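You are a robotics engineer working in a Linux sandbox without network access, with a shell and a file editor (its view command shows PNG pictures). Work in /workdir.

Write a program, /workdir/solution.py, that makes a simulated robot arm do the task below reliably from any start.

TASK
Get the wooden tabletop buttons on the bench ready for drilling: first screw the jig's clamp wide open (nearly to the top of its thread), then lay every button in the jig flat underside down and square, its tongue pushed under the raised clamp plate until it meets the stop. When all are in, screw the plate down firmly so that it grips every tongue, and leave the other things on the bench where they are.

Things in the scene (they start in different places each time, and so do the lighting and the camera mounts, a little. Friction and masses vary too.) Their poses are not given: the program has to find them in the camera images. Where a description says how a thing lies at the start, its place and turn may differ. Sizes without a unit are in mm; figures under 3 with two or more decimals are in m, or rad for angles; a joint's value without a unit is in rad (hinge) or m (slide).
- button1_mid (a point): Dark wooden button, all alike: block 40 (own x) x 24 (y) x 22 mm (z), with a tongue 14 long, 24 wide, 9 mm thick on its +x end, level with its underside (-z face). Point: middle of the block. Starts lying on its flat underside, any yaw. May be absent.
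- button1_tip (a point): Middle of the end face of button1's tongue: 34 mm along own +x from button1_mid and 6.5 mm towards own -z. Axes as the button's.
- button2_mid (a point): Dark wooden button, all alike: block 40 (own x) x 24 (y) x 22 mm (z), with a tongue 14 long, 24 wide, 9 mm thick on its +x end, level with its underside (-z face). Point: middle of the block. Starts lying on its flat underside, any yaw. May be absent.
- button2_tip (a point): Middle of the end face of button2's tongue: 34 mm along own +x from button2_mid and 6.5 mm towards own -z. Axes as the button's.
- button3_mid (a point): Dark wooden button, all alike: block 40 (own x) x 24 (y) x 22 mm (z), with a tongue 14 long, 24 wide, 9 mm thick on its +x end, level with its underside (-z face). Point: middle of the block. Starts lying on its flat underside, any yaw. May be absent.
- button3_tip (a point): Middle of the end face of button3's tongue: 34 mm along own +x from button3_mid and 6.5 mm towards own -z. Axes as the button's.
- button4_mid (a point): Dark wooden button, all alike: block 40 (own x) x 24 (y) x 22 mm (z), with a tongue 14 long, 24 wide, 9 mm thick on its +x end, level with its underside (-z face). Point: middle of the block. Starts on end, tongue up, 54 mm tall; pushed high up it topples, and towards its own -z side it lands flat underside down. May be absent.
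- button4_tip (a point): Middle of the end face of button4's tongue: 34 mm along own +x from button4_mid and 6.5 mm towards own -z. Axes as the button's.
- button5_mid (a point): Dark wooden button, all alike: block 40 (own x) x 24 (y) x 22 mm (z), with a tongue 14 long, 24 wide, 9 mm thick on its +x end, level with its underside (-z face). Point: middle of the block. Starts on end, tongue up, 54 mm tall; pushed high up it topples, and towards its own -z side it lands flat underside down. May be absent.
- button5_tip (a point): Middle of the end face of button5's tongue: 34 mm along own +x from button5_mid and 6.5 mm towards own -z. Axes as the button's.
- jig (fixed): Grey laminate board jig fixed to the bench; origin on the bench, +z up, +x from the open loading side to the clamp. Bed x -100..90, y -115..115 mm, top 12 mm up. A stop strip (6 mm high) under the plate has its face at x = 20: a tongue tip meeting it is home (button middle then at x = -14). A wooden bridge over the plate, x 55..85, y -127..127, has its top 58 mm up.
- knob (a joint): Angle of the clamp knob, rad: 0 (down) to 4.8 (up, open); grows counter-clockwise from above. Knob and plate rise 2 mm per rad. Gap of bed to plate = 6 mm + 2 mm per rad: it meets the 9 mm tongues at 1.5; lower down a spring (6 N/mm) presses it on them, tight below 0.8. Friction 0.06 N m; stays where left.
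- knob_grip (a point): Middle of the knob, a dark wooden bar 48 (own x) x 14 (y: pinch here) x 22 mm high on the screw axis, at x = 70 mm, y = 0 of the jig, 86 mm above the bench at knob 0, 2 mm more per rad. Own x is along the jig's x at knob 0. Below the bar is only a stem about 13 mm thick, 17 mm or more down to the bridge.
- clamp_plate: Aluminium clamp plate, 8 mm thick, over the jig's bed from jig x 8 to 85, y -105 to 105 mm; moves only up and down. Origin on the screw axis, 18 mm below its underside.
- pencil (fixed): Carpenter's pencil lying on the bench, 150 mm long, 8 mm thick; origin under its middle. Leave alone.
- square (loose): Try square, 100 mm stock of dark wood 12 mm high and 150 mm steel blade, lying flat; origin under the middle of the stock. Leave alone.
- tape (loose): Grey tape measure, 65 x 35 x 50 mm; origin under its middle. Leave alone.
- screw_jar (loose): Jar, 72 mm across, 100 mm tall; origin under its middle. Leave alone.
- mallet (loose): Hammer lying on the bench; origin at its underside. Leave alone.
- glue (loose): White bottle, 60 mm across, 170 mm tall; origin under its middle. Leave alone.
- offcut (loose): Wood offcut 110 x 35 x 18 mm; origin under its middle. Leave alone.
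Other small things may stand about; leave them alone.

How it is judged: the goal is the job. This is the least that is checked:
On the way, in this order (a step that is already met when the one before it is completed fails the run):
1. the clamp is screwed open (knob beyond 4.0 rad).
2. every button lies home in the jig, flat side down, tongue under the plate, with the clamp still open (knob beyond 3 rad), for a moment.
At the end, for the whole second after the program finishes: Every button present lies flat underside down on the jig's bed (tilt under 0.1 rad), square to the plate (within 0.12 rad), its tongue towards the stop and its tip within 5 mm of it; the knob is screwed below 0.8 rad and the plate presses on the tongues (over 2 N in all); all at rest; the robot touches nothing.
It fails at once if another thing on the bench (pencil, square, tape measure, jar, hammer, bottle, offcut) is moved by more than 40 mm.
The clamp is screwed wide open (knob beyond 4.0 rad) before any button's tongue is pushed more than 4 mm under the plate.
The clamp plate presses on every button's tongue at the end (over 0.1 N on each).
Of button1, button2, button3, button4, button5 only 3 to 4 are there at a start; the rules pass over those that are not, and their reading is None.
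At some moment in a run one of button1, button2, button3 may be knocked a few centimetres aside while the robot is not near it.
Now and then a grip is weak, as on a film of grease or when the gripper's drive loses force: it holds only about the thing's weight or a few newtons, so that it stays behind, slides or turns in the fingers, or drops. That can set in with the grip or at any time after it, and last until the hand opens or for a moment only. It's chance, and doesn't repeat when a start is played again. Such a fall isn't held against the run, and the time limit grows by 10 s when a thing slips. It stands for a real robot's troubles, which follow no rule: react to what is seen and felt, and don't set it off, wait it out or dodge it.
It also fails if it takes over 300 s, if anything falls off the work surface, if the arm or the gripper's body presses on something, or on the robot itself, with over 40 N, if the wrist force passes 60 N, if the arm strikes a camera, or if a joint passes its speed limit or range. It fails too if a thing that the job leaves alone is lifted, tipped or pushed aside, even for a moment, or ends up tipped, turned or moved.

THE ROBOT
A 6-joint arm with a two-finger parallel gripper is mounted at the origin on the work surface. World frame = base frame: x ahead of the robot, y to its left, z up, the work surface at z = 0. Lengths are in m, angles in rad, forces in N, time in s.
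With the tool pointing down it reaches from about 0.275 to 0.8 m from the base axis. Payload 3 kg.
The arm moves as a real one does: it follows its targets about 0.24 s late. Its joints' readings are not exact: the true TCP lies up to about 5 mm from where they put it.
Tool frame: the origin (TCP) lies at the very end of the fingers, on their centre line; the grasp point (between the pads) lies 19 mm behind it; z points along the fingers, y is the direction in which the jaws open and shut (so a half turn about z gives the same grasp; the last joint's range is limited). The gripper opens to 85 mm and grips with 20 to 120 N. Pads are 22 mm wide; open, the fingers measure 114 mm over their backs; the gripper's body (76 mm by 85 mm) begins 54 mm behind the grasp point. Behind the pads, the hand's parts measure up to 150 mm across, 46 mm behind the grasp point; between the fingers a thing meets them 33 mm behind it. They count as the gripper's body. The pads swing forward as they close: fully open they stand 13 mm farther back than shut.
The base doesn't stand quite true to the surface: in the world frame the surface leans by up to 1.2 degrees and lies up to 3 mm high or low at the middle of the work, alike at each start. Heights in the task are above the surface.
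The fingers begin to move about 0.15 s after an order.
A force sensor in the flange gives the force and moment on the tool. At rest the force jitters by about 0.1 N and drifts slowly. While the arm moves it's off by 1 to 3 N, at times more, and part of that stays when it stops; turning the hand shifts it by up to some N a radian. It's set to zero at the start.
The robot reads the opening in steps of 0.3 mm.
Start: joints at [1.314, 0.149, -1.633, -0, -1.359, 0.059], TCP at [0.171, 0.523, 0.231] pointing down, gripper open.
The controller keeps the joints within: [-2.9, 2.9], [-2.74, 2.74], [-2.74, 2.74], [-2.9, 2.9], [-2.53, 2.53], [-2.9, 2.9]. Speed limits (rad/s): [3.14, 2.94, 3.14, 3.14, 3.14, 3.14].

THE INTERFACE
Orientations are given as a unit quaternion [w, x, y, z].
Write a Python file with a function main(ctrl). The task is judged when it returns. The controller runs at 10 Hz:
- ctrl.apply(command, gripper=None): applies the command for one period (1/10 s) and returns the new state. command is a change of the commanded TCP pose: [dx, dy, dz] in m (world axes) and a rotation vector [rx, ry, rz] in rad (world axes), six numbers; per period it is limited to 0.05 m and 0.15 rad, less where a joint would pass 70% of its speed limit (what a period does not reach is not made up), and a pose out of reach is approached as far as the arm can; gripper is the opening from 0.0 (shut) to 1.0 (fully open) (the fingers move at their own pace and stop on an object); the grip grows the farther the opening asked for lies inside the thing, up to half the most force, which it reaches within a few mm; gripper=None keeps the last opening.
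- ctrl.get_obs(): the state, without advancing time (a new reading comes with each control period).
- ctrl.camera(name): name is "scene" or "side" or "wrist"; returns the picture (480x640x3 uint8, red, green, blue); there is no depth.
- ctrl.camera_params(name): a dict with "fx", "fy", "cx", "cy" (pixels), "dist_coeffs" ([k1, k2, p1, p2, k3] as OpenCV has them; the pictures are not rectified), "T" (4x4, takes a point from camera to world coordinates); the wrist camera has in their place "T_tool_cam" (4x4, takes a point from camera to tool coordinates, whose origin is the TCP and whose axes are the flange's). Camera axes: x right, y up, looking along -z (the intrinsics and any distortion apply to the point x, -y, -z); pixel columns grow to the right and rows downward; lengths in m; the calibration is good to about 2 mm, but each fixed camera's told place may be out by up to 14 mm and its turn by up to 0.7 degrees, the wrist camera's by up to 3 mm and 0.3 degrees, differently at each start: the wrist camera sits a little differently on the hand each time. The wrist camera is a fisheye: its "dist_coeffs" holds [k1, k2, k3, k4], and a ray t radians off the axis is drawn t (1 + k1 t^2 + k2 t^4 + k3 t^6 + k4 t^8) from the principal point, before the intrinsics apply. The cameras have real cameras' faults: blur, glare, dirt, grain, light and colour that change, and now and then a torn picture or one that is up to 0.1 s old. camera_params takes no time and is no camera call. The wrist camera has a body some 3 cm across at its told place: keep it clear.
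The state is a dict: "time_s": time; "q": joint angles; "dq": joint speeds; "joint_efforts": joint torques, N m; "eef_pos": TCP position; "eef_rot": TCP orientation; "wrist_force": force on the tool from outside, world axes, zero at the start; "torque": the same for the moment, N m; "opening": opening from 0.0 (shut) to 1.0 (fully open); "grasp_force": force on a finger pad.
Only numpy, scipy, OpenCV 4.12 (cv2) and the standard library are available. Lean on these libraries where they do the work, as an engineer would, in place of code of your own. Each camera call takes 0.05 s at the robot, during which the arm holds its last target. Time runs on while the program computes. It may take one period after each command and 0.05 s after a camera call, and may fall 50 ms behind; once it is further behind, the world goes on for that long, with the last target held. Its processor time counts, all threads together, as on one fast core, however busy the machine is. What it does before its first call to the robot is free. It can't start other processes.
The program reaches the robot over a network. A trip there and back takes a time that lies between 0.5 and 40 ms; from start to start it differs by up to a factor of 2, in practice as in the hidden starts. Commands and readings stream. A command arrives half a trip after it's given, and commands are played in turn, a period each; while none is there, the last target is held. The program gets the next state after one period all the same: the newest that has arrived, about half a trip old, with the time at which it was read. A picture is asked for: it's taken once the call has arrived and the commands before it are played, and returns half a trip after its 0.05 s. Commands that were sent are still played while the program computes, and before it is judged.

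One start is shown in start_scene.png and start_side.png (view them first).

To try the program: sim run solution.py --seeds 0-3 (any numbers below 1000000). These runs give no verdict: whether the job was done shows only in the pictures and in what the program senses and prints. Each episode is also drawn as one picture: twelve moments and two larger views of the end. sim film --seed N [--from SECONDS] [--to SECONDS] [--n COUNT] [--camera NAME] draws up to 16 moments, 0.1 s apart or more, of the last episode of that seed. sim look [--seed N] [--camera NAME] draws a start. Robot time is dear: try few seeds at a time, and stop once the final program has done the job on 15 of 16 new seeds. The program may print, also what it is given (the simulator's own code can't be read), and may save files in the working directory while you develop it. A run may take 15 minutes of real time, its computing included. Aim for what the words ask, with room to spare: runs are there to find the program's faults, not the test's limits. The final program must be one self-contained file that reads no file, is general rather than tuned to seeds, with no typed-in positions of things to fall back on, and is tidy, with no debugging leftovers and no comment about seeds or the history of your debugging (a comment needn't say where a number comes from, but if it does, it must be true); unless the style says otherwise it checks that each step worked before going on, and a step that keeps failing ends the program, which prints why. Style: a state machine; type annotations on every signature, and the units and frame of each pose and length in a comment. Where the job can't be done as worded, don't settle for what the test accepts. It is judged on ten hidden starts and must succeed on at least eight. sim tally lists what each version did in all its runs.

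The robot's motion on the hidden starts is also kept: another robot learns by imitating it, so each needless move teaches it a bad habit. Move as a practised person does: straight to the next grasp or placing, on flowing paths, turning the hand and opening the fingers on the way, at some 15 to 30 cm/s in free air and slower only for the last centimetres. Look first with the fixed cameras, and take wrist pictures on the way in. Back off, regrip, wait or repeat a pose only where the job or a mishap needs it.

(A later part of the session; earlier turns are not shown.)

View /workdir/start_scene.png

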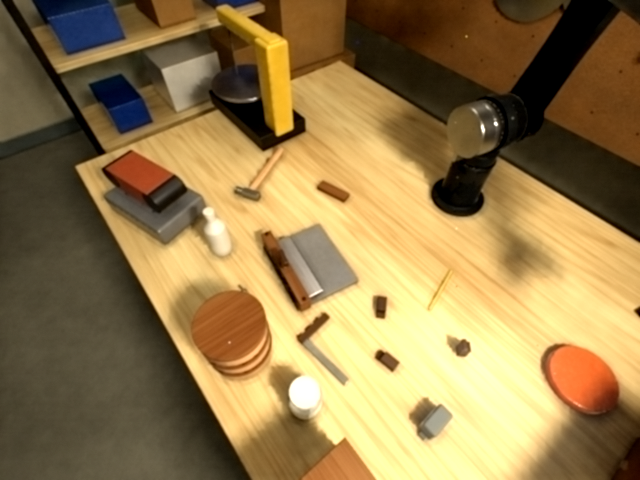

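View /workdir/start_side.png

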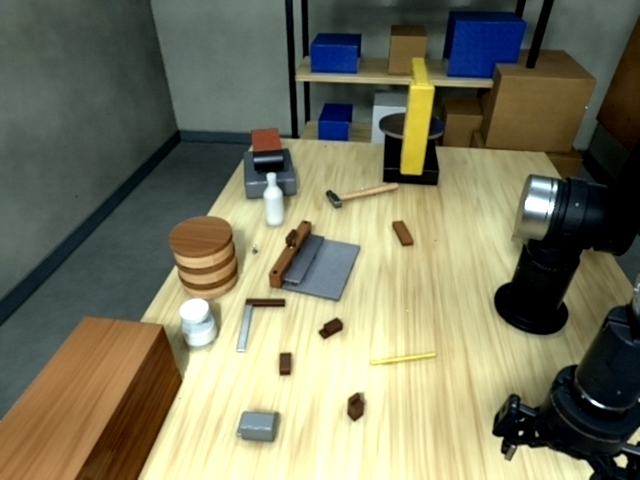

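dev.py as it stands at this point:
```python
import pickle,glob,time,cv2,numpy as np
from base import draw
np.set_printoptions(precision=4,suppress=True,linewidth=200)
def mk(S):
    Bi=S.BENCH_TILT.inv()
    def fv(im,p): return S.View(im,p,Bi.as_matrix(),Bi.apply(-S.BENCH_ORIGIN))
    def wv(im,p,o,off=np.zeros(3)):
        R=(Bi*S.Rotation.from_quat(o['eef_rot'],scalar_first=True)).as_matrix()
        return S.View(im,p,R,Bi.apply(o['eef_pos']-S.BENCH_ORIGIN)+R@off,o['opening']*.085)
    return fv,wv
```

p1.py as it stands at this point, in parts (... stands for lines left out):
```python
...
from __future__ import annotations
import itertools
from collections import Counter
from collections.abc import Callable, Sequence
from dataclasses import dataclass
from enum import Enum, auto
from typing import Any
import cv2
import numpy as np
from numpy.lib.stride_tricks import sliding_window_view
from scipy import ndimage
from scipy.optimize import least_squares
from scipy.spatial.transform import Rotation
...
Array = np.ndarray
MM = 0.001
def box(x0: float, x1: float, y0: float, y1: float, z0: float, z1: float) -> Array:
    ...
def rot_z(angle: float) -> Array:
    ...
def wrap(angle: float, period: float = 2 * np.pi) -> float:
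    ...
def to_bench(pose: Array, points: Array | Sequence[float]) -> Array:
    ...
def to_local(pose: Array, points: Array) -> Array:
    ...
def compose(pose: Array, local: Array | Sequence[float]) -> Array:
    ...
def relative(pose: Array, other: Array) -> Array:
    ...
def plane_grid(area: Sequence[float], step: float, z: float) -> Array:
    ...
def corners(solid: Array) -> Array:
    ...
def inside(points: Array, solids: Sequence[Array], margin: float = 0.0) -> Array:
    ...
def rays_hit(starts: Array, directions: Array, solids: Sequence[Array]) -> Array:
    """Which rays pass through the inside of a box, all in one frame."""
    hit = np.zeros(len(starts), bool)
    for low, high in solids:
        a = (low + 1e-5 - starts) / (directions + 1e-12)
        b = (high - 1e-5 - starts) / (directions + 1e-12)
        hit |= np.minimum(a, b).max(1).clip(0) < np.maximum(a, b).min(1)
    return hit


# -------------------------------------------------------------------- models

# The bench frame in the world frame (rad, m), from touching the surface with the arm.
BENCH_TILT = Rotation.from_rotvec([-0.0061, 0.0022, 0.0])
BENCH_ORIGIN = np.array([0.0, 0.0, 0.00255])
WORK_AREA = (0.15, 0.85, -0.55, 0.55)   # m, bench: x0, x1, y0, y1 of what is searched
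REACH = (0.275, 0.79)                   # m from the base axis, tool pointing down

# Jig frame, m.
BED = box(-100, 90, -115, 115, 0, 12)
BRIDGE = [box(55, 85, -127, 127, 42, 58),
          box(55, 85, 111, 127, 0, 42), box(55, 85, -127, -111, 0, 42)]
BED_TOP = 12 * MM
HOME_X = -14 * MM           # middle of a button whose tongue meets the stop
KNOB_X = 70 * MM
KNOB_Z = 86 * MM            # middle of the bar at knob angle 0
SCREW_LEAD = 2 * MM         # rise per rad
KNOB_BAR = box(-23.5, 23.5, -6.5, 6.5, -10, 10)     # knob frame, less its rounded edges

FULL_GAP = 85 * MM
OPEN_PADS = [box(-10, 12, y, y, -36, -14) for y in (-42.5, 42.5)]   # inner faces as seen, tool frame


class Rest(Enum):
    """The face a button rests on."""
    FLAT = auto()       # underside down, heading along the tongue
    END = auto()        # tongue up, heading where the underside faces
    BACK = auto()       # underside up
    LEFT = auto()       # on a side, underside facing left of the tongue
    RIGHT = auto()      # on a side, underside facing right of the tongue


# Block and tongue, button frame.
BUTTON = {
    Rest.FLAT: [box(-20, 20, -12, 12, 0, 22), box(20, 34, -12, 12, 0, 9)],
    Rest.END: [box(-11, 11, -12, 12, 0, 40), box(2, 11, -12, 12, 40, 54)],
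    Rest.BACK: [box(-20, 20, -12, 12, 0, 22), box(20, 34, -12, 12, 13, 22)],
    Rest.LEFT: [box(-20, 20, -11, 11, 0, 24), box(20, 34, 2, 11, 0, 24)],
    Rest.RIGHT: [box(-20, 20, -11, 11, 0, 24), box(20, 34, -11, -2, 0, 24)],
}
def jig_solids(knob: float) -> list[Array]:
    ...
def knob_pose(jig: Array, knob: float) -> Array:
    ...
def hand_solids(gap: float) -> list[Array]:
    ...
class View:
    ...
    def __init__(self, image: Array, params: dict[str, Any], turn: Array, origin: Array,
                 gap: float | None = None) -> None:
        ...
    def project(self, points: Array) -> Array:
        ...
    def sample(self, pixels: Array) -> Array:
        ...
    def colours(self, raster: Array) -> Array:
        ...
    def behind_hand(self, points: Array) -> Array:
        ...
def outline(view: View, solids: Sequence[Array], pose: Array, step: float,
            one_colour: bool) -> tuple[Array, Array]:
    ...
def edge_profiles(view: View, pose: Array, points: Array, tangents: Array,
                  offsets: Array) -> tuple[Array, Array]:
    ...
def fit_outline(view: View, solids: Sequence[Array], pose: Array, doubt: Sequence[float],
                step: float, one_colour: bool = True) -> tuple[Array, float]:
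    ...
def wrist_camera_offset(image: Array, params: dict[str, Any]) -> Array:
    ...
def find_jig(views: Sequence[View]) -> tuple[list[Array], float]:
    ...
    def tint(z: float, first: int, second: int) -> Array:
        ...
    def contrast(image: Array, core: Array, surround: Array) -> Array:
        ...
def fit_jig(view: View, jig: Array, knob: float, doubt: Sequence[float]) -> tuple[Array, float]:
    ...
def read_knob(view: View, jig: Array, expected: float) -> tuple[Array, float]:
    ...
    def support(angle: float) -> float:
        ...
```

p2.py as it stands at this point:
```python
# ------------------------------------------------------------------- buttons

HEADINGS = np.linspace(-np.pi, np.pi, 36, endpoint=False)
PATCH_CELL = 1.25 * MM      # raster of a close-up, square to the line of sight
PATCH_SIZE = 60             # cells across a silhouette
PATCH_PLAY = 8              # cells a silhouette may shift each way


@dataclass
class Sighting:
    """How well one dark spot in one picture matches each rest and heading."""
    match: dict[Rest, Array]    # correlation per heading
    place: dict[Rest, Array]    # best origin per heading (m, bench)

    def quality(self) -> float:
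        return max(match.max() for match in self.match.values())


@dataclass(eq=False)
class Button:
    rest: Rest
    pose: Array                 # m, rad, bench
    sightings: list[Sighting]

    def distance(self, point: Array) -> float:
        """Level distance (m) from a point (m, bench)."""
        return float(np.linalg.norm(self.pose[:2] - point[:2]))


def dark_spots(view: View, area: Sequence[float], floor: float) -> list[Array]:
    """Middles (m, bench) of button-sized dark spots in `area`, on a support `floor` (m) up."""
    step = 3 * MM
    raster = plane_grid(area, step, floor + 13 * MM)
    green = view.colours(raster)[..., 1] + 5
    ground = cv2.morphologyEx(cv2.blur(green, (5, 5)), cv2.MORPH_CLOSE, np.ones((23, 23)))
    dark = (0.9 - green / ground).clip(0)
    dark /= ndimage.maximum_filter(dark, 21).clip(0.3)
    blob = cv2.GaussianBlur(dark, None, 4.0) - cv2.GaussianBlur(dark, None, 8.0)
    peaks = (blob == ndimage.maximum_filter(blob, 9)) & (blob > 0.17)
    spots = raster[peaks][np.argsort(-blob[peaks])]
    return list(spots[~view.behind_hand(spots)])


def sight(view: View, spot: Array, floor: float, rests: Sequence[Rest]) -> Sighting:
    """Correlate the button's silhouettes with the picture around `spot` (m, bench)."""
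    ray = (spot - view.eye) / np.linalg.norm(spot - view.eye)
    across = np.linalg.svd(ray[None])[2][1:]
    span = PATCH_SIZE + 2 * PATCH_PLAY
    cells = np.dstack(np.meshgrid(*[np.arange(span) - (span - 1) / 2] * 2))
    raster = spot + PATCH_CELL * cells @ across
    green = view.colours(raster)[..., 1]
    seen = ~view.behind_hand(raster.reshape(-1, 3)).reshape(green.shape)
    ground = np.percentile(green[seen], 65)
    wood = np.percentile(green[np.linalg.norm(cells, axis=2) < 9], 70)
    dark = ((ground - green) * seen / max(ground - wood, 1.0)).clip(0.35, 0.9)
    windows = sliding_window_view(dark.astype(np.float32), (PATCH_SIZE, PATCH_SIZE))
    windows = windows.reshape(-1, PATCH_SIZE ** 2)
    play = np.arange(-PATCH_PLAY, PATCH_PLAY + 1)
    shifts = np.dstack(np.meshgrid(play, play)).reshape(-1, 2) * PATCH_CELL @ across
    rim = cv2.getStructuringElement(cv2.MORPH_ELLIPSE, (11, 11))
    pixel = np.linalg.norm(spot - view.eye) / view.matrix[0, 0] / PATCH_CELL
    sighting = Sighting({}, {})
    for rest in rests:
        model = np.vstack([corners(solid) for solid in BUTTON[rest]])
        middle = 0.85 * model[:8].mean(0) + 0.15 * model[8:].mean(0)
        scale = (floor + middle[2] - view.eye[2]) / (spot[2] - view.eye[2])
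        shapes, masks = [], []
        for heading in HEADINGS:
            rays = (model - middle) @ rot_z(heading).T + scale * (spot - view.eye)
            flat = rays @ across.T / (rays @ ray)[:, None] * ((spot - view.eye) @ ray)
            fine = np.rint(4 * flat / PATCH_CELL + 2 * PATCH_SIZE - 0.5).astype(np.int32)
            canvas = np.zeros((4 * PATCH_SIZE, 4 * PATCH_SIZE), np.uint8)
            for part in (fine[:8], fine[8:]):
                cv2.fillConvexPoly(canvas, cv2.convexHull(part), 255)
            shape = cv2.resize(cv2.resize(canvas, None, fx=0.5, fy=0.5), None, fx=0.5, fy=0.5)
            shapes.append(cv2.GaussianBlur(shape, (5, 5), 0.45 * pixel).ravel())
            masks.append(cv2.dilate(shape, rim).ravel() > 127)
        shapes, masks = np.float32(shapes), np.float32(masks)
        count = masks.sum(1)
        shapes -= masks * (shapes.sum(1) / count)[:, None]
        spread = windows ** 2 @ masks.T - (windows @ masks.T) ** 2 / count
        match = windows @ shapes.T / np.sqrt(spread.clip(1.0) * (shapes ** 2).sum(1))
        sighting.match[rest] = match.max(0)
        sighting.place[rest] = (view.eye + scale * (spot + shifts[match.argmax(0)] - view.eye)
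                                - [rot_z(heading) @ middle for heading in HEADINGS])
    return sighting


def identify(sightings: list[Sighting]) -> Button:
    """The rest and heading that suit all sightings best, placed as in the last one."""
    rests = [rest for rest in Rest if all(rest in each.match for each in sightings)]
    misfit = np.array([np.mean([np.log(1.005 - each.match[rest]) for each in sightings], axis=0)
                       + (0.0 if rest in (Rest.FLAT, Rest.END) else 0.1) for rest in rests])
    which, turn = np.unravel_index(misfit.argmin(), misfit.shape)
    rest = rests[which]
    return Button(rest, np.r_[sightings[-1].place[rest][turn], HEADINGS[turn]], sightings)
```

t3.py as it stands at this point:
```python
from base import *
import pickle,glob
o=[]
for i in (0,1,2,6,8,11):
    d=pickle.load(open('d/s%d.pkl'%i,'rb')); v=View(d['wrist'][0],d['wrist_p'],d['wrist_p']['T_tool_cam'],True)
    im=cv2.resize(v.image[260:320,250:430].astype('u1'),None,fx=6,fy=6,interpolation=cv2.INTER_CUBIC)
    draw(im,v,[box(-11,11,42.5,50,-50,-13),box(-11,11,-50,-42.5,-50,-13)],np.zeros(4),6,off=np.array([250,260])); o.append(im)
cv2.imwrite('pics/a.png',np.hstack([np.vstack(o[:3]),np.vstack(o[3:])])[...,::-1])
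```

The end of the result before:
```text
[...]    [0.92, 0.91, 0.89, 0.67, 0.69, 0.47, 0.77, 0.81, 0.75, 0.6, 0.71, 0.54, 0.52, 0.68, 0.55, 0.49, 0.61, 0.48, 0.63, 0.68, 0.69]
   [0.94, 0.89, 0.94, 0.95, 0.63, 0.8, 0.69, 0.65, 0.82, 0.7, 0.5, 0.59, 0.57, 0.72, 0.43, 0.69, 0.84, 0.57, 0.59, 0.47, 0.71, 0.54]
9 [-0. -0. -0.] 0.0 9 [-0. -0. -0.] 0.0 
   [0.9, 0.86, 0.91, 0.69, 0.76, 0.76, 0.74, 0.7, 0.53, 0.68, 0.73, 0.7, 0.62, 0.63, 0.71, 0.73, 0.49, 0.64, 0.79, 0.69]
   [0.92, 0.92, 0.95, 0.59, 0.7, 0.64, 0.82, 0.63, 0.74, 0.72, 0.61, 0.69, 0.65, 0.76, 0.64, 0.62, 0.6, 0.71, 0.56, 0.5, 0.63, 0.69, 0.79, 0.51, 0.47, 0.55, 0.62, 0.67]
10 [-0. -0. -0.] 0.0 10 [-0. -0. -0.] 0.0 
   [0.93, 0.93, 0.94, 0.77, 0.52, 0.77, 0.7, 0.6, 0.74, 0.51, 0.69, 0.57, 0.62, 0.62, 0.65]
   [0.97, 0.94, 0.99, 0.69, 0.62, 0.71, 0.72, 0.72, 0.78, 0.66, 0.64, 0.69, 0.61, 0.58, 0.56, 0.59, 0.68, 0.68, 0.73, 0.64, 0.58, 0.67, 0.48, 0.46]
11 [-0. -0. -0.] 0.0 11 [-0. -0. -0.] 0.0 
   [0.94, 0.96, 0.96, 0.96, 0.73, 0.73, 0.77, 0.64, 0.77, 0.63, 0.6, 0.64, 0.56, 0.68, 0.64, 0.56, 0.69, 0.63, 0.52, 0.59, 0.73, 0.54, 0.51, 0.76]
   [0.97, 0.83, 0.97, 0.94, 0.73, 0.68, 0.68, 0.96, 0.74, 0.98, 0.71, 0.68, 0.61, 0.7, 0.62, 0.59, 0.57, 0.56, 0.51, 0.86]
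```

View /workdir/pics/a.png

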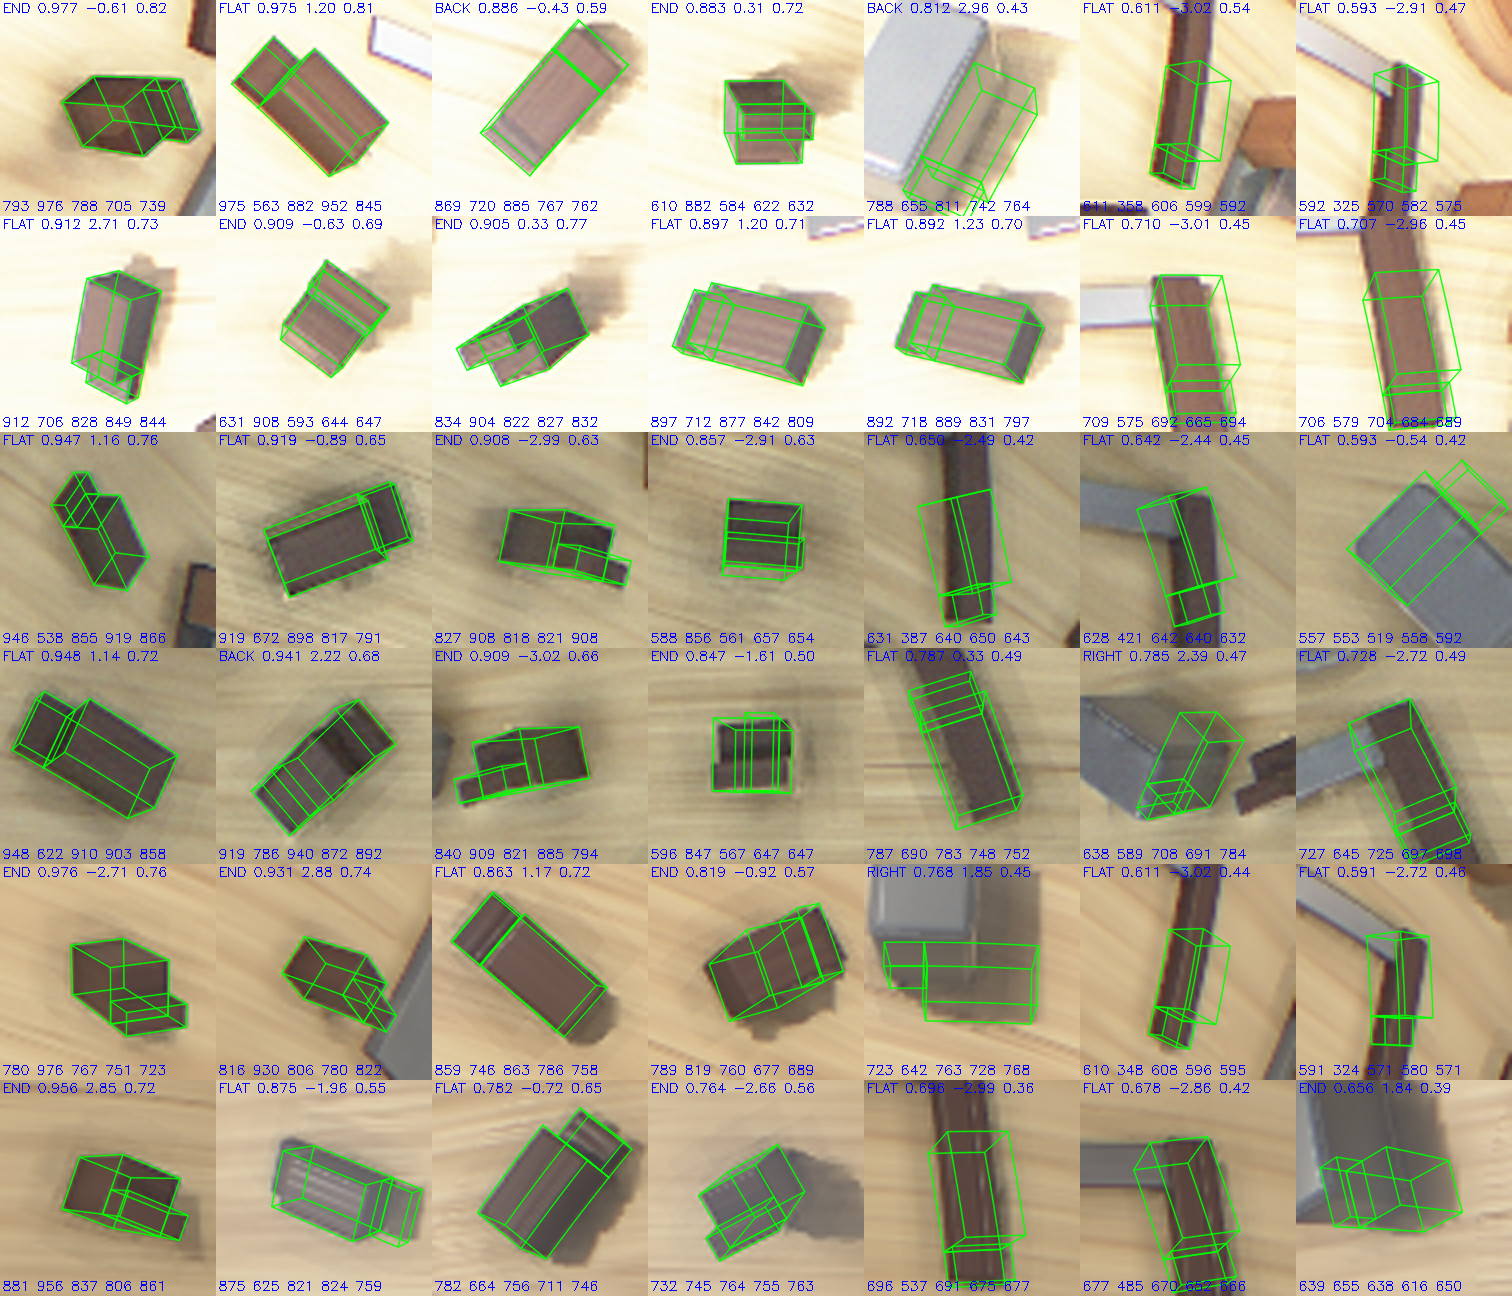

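```bash
cd /workdir; python3 - <<'E'
s=open('p1.py').read()
s=s.replace("OPEN_PADS = [box(-10, 12, y, y, -36, -14) for y in (-42.5, 42.5)]   # inner faces as seen, tool frame","""# The open pads' inner faces as far as the wrist camera sees them, tool frame.
OPEN_PADS = [box(-10, 12, side * 42.5, side * 42.6, -36, -14) for side in (-1, 1)]""")
open('p1.py','w').write(s)
s=open('p2.py').read()
s=s.replace("36, endpoint","60, endpoint")
s=s.replace("""    windows = sliding_window_view(dark.astype(np.float32), (PATCH_SIZE, PATCH_SIZE))
    windows = windows.reshape(-1, PATCH_SIZE ** 2)
""","""    slope = np.array(np.gradient(np.log(green + 0.15 * ground + 2))) * seen
    slope /= np.hypot(*slope) + 0.03
    divergence = np.gradient(slope[0], axis=0) + np.gradient(slope[1], axis=1)
    windows, outflow = [sliding_window_view(np.float32(layer), (PATCH_SIZE, PATCH_SIZE))
                        .reshape(-1, PATCH_SIZE ** 2) for layer in (dark, divergence)]
""").replace("""        count = masks.sum(1)
""","""        length = np.hypot(*np.gradient(shapes.reshape(-1, *shape.shape), axis=(1, 2))).sum((1, 2))
        edge_match = outflow @ shapes.T / length    # mean brightening across the outline
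        count = masks.sum(1)
""").replace("""        match = windows @ shapes.T / np.sqrt(spread.clip(1.0) * (shapes ** 2).sum(1))
""","""        area_match = windows @ shapes.T / np.sqrt(spread.clip(1.0) * (shapes ** 2).sum(1))
        match = (area_match + edge_match) / 2
""").replace("    sightings: list[Sighting]\n","    quality: float = 0.0\n").replace("# correlation per heading","# up to 1, per heading")
s=s[:s.index("def identify")]+'''def identify(sightings: Sequence[Sighting], expected: Button | None = None) -> Button:
    """The rest and heading that suit all sightings best; near ties go to what is expected."""
    rests = list(sightings[0].match)
    matches = np.array([[each.match[rest] for each in sightings] for rest in rests])
    misfit = np.log(1.0 - matches).mean(1)
    misfit[[rest not in UPRIGHT for rest in rests]] += 0.04
    if expected is not None:
        misfit[rests.index(expected.rest), abs(wrap(HEADINGS - expected.pose[3])) < 0.7] -= 0.4
    which, turn = np.unravel_index(misfit.argmin(), misfit.shape)
    place = np.mean([each.place[rests[which]][turn] for each in sightings], axis=0)
    best = np.sort(matches[which, :, turn])[-2:]
    quality = best.mean() - (0.06 if len(best) == 1 else 0.0)
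    return Button(rests[which], np.r_[place, HEADINGS[turn]], float(quality))


def find_buttons(views: Sequence[View], area: Sequence[float], jig: Array, rests: Sequence[Rest],
                 most: int, breathe: Callable[[], None],
                 expected: Button | None = None) -> list[Button]:
    """Read the `most` clearest dark spots of each view as buttons; best match first.

    `area` (m) and `jig` (m, rad) are in the bench frame.  `breathe` is called between
    pieces of work, so that the arm can go on moving.
    """
    def floor_under(point: Array) -> float:
        local = to_local(jig, point) * [1, 1, 0] + [0, 0, MM]
        return BED_TOP if inside(local, [BED]) else 0.0

    spots = []
    for view in views:
        seen = dark_spots(view, area)
        local = to_local(jig, seen)
        covered = rays_hit(local, to_local(jig, view.eye) - local, CLAMP_BULK)
        reachable = abs(np.hypot(*seen.T[:2]) - np.mean(REACH)) < np.ptp(REACH) / 2
        spots.append(list(seen[reachable & ~covered]))
    buttons, tried = [], []
    for lead in [spot for each in spots for spot in each[:most]]:
        if any(lead is spot for spot in tried):
            continue
        sightings = []
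        for view, each in zip(views, spots):
            spot = min(each, key=lambda other: np.linalg.norm(other - lead), default=None)
            if spot is not None and np.linalg.norm(spot - lead) < 32 * MM:
                tried.append(spot)
                sightings.append(sight(view, spot, floor_under(lead), rests))
                breathe()
        top = max(each.quality() for each in sightings)
        buttons.append(identify([each for each in sightings if each.quality() > top - 0.15],
                                expected))
    distinct = []
    for button in sorted(buttons, key=lambda each: -each.quality):
        if all(other.distance(button.pose) > 23 * MM for other in distinct):
            distinct.append(button)
    return distinct


# ------------------------------------------------------------------- clutter

class Clutter:
    """The things to leave alone, as the space that no view sees bare bench through."""

    def __init__(self, views: Sequence[View], jig: Array, buttons: Sequence[Button],
                 breathe: Callable[[], None]) -> None:
        known = [(jig, solid) for solid in (BED, *CLAMP_BULK)]
        known += [(button.pose, solid) for button in buttons for solid in BUTTON[button.rest]]
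        self.views = views
        self.masks = []
        for view in views:
            mask = self.unlike_bench(view)
            for pose, solid in known:
                pixels = view.project(to_bench(pose, corners(solid + [[-8 * MM], [8 * MM]])))
                cv2.fillConvexPoly(mask, cv2.convexHull(np.int32(pixels)), 0)
            self.masks.append(mask)
            breathe()

    @staticmethod
    def unlike_bench(view: View) -> Array:
        """Mask of the pixels that are much darker, greyer or redder than the wood around."""
        smooth = cv2.GaussianBlur(view.image, None, 1.0)
        small = cv2.resize(smooth, None, fx=0.25, fy=0.25).astype(np.uint8)
        wood = cv2.resize(cv2.medianBlur(small, 33), smooth.shape[1::-1]).astype(np.float32)
        red, green, blue = cv2.split(np.log((smooth + 6) / (wood + 6)))
        odd = (green < -0.8) | (abs(blue - green) > 0.16) | (abs(red - green) > 0.16)
        odd |= (blue - red > 0.14) | (smooth.min(2) > 243)      # glare proves nothing free
        return cv2.morphologyEx(odd.astype(np.uint8), cv2.MORPH_CLOSE, np.ones((5, 5)))

    def holds(self, points: Array) -> Array:
        """Which points (m, bench) may lie inside a thing."""
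        held = np.ones(len(points), bool)
        for view, mask in zip(self.views, self.masks):
            held &= ndimage.map_coordinates(mask, view.project(points).T[::-1], order=0,
                                            cval=1) > 0
        return held


'''
s=s.replace("def dark_spots(view: View, area: Sequence[float], floor: float) -> list[Array]:","def dark_spots(view: View, area: Sequence[float]) -> Array:").replace("in `area`, on a support `floor` (m) up.","in `area`, clearest first.").replace("floor + 13 * MM","16 * MM").replace("list(spots[~view.behind_hand(spots)])","spots[~view.behind_hand(spots)]")
open('p2.py','w').write(s)
s=open('p1.py').read()
s=s.replace("BED_TOP = 12","CLAMP_BULK = [box(8, 85, -105, 105, 0, 36), box(55, 85, -127, 127, 0, 60),\n              box(44, 96, -26, 26, 58, 108)]        # all the room of plate, bridge and knob\nBED_TOP = 12",1)
s=s.replace("# Block and tongue, b","UPRIGHT = (Rest.FLAT, Rest.END)     # the rests that need no mishap\n\n# Block and tongue, b")
open('p1.py','w').write(s)
E
cat > t7.py <<'E'
from dev import *
open('lib.py','w').write(open('p1.py').read()+open('p2.py').read())
import lib as S
from lib import *
fv,wv=mk(S);o=[]
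for i in range(12):
    d=pickle.load(open('d/s%d.pkl'%i,'rb'))
    for im in d['wrist'][:2]:
        view = View(im, d['wrist_p'], np.eye(3), np.zeros(3), FULL_GAP); view.hand = []
        p,s=fit_outline(view, OPEN_PADS, np.zeros(4), [6 * MM, 6 * MM, 3 * MM, 0], MM);print(i,(-p[:3]*1e3).round(1),round(s,2),end=' ')
    V=[fv(d[c][0],d[c+'_p']) for c in('scene','side')]
    ps,_=find_jig(V);jig=np.mean(ps,0)
    for v,q in zip(V,ps): v.eye+=(jig-q)[:3]
    V.append(wv(d['wrist'][0],d['wrist_p'],d['obs'],-p[:3]))
    t=time.time();B=find_buttons(V,WORK_AREA,jig,UPRIGHT,9,lambda:0);print(round(time.time()-t,2))
    print('   ',' | '.join('%s %.2f %.2f %.1f q%.2f'%(b.rest.name,*b.pose[[0,1,3]],b.quality) for b in B[:6]))
    B=[b for b in B if b.quality>.75]
    C=Clutter(V[:2],jig,B,lambda:0); g=plane_grid((.2,.9,-.45,.55),.0025,0);H=0*g[...,0]
    for z in np.arange(.005,.15,.01): H[C.holds((g+[0,0,z]).reshape(-1,3)).reshape(H.shape)]=z+.02
    im=cv2.applyColorMap((H/.17*255).astype('u1'),cv2.COLORMAP_TURBO)
    for b in B: cv2.circle(im,((b.pose[:2]-[.2,-.45])/.0025).astype(int),6,(255,255,255),-1)
    o.append(im[::-1])
cv2.imwrite('pics/a.png',np.vstack([np.hstack(o[:6]),np.hstack(o[6:])]))
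E
OMP_NUM_THREADS=1 python3 t7.py
```

View /workdir/pics/a.png

```text
0 [ 1.9 -0.3  2.7] 0.63 0 [ 1.8 -0.3  2.6] 0.63 1.65
    FLAT 0.46 0.36 2.7 q0.88 | END 0.42 0.28 0.3 q0.87 | FLAT 0.62 0.24 1.2 q0.85 | END 0.55 0.12 -0.7 q0.85 | FLAT 0.52 -0.38 -1.0 q0.60 | FLAT 0.68 0.08 -2.8 q0.56
1 [1.4 2.6 2.2] 0.71 1 [1.3 2.7 2.3] 0.71 1.94
    FLAT 0.45 0.28 -0.9 q0.89 | END 0.52 0.32 -2.9 q0.89 | FLAT 0.61 0.01 1.2 q0.87 | END 0.54 0.17 -3.0 q0.83 | FLAT 0.25 -0.20 -1.0 q0.68 | FLAT 0.28 -0.26 -1.0 q0.63
2 [2.8 0.2 1.7] 0.54 2 [2.8 0.2 1.7] 0.54 1.8
    FLAT 0.49 0.32 1.2 q0.89 | FLAT 0.61 0.27 -0.7 q0.88 | END 0.53 0.04 2.8 q0.87 | END 0.47 0.21 -2.7 q0.84 | FLAT 0.53 -0.49 -1.3 q0.69 | FLAT 0.28 -0.27 -1.5 q0.63
3 [0.4 0.7 3. ] 0.62 3 [0.5 0.6 3. ] 0.62 1.62
    FLAT 0.50 0.20 -2.5 q0.91 | FLAT 0.51 -0.01 -3.1 q0.90 | FLAT 0.66 0.19 -1.4 q0.84 | END 0.45 0.28 2.7 q0.83 | FLAT 0.21 -0.21 -1.0 q0.66 | FLAT 0.24 -0.27 -1.2 q0.65
4 [-0.2  0.6 -0.8] 0.69 4 [-0.2  0.6 -0.8] 0.69 1.79
    FLAT 0.63 0.12 -0.2 q0.87 | END 0.39 0.34 0.6 q0.86 | END 0.58 0.17 0.5 q0.86 | FLAT 0.47 0.25 2.9 q0.85 | FLAT 0.27 -0.24 -1.4 q0.61 | FLAT 0.74 0.16 -2.6 q0.59
5 [-1.5 -0.1  0.5] 0.69 5 [-1.5 -0.1  0.7] 0.7 1.79
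    FLAT 0.35 0.37 -1.5 q0.90 | FLAT 0.53 0.26 -0.8 q0.88 | FLAT 0.69 0.01 1.7 q0.85 | END 0.59 0.14 -0.5 q0.83 | END 0.70 0.11 2.2 q0.67 | FLAT 0.65 0.08 -2.6 q0.66
6 [ 0.2 -0.2  4.3] 0.72 6 [ 0.2 -0.1  4.7] 0.73 1.32
    END 0.51 0.22 1.3 q0.88 | FLAT 0.50 0.09 -0.9 q0.86 | FLAT 0.64 0.22 -1.3 q0.83 | FLAT 0.57 0.43 1.0 q0.62 | FLAT 0.60 -0.01 3.0 q0.59 | END 0.57 -0.47 1.0 q0.59
7 [0.7 1.5 2.2] 0.61 7 [0.7 1.5 2.2] 0.61 1.86
    END 0.51 0.08 1.9 q0.88 | END 0.47 0.21 2.6 q0.87 | FLAT 0.62 0.21 -2.0 q0.85 | FLAT 0.52 -0.44 -1.4 q0.66 | FLAT 0.29 -0.20 -0.8 q0.65 | FLAT 0.51 0.39 0.0 q0.65
8 [1.1 1.6 2.7] 0.61 8 [1.1 1.7 2.7] 0.61 1.52
    END 0.42 0.20 -0.9 q0.87 | END 0.53 0.08 1.9 q0.85 | FLAT 0.44 0.30 0.2 q0.83 | FLAT 0.49 0.02 -3.1 q0.81 | FLAT 0.57 0.46 -0.3 q0.64 | FLAT 0.64 0.06 -0.2 q0.63
9 [ 0.5 -0.6  2.6] 0.59 9 [ 0.4 -0.6  2.6] 0.59 1.83
    FLAT 0.67 0.18 -1.8 q0.87 | END 0.48 0.13 0.6 q0.86 | END 0.44 0.28 1.7 q0.82 | FLAT 0.62 0.01 0.5 q0.63 | FLAT 0.66 0.04 -2.4 q0.61 | FLAT 0.33 -0.18 -1.5 q0.59
10 [2.1 2.5 0.2] 0.69 10 [2.1 2.5 0.1] 0.69 2.07
    FLAT 0.49 0.37 2.3 q0.86 | FLAT 0.58 0.27 -2.1 q0.86 | END 0.42 0.17 0.8 q0.86 | FLAT 0.64 0.03 0.5 q0.60 | FLAT 0.67 0.05 0.6 q0.58 | FLAT 0.26 -0.31 -1.5 q0.56
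11 [ 2.7 -0.2  0.5] 0.76 11 [ 2.7 -0.2  1. ] 0.77 2.01
    FLAT 0.58 0.30 -2.7 q0.87 | END 0.67 0.19 0.4 q0.87 | FLAT 0.54 0.12 1.3 q0.86 | END 0.43 0.19 -1.5 q0.85 | END 0.69 0.17 0.4 q0.70 | FLAT 0.66 0.00 -3.1 q0.60
```

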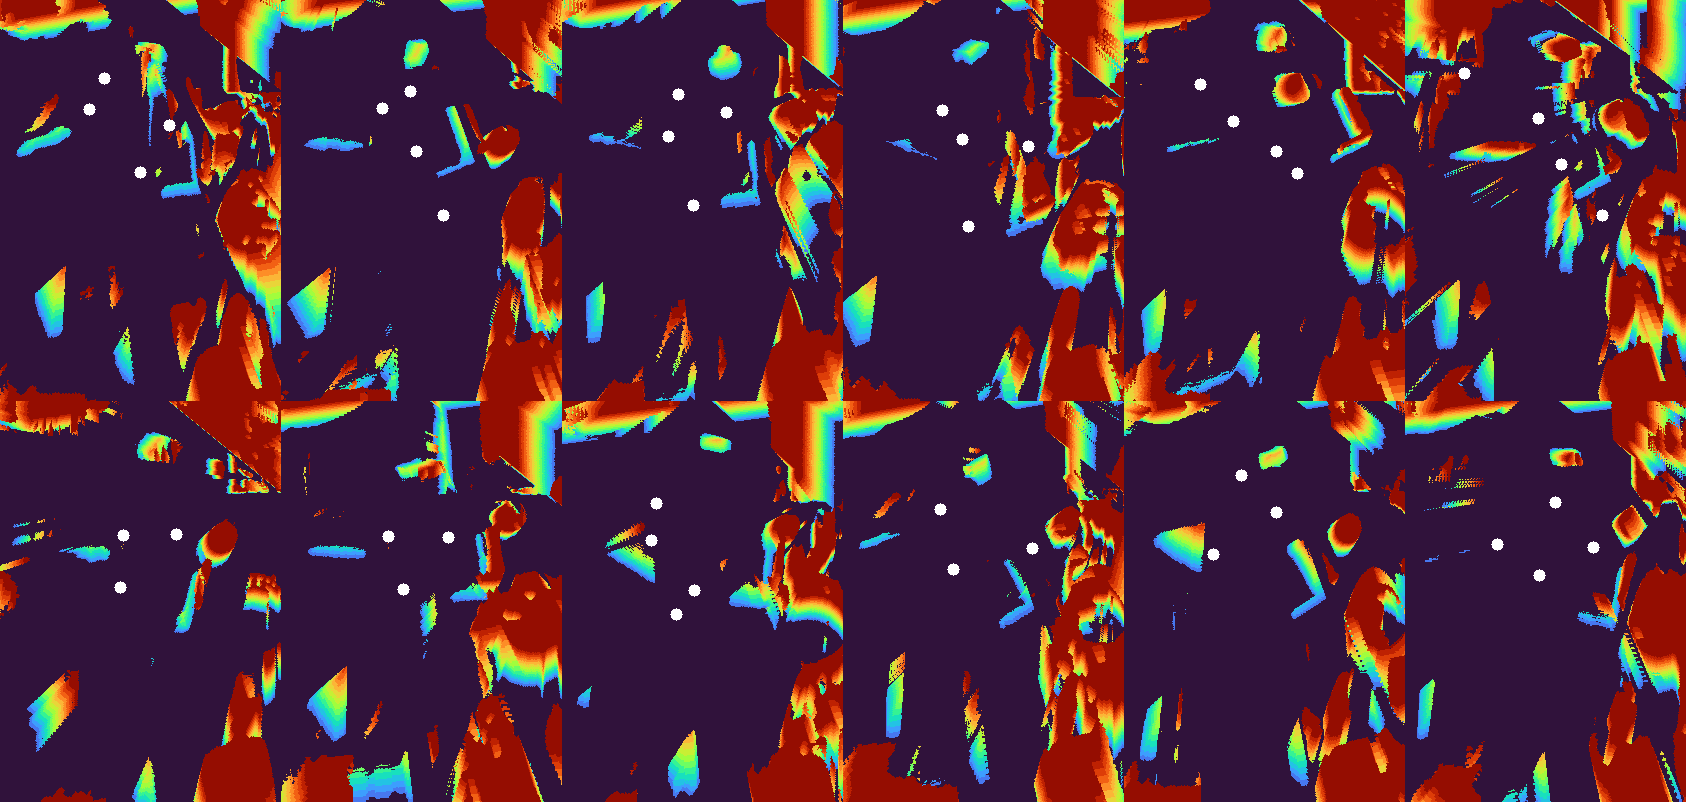

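```bash
cd /workdir; python3 - <<'E'
s=open('p1.py').read()
s=s.replace("side * 42.5, side * 42.6","side * 42.9, side * 43.0")
open('p1.py','w').write(s)
s=open('p2.py').read()
s=s[:s.index("class Clutter")]+'''def unlike_bench(view: View) -> Array:
    """Mask of the pixels that are much darker than the wood around, or of another hue."""
    smooth = cv2.GaussianBlur(view.image, None, 1.0)
    small = cv2.resize(smooth, None, fx=0.25, fy=0.25).astype(np.uint8)
    wood = cv2.resize(cv2.medianBlur(small, 33), smooth.shape[1::-1]).astype(np.float32)
    red, green, blue = cv2.split(np.log((smooth + 6) / (wood + 6)))
    limit = 0.15 + 0.3 * (-green).clip(0)       # shade shifts the hue as well
    odd = (green < -0.9) | (abs(blue - green) > limit) | (abs(red - green) > limit)
    odd |= (blue - red > 0.13) | (smooth.min(2) > 243)      # glare may hide anything
    return cv2.morphologyEx(odd.astype(np.uint8), cv2.MORPH_CLOSE, np.ones((7, 7)))


class Clutter:
    """Height map of the things to leave alone: where no view sees through to bare bench."""
    STEP = 4 * MM

    def __init__(self, views: Sequence[View], jig: Array, buttons: Sequence[Button],
                 breathe: Callable[[], None]) -> None:
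        raster = plane_grid(WORK_AREA, self.STEP, 6 * MM)
        masks = [cv2.dilate(unlike_bench(view), np.ones((3, 3))) for view in views]
        breathe()
        filled = ~inside(to_local(jig, raster), [BED, *CLAMP_BULK], 20 * MM)
        for button in buttons:
            filled &= ~inside(to_local(button.pose, raster), BUTTON[button.rest], 22 * MM)
        self.corner = raster[0, 0, :2].copy()       # m, bench
        self.heights = np.zeros(filled.shape)       # m above the bench
        for level in range(17):
            if level % 6 == 0:
                breathe()
            points = raster[filled] + [0, 0, 10 * MM * level]
            filled[filled] = np.all([ndimage.map_coordinates(
                mask, view.project(points).T[::-1], order=0, cval=1)
                for view, mask in zip(views, masks)], axis=0)
            self.heights[filled] = 10 * MM * (level + 1)

    def height(self, points: Array) -> Array:
        """Top (m) of the clutter at points (m, bench)."""
        cells = (points[:, :2] - self.corner) / self.STEP
        return ndimage.map_coordinates(self.heights, cells.T[::-1], order=0)


'''
open('p2.py','w').write(s)
s=open('t7.py').read()
s=s.replace("    for z in np.arange(.005,.15,.01): H[C.holds((g+[0,0,z]).reshape(-1,3)).reshape(H.shape)]=z+.02","    H=C.height(g.reshape(-1,3)).reshape(H.shape)").replace("6,(255,255,255),-1)","6,(255,255,255),-1); cv2.line(im,*((to_bench(b.pose,[[0,0,0],[.065 if b.rest==Rest.END else .034,0,0]])[:,:2]-[.2,-.45])/.0025).astype(int),(255,255,255),2)")
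open('t7.py','w').write(s)
E
OMP_NUM_THREADS=1 python3 t7.py | grep -v '|'
```

View /workdir/pics/a.png

```text
0 [ 2.5 -0.5  1.5] 0.63 0 [ 2.5 -0.4  1.5] 0.64 1.6
1 [2.1 2.5 1. ] 0.72 1 [1.9 2.6 1.3] 0.71 1.99
2 [3.6 0.1 0.4] 0.54 2 [3.5 0.1 0.5] 0.54 1.72
3 [1.1 0.5 1.7] 0.61 3 [1.2 0.5 1.8] 0.61 1.6
4 [ 0.3  0.5 -1.9] 0.69 4 [ 0.3  0.5 -1.9] 0.69 2.02
5 [-0.8 -0.3 -0.6] 0.7 5 [-0.9 -0.2 -0.6] 0.7 1.96
6 [ 0.8 -0.4  3. ] 0.72 6 [ 0.8 -0.3  3.4] 0.72 1.61
7 [1.4 1.4 1. ] 0.61 7 [1.4 1.4 1.1] 0.61 1.8
8 [1.8 1.5 1.4] 0.61 8 [1.8 1.5 1.5] 0.61 1.53
9 [ 1.2 -0.7  1.4] 0.58 9 [ 1.1 -0.7  1.4] 0.59 1.65
10 [ 2.7  2.4 -1. ] 0.69 10 [ 2.8  2.4 -1.2] 0.69 1.8
11 [ 3.4 -0.3 -0.6] 0.77 11 [ 3.4 -0.3 -0.4] 0.77 1.71
```

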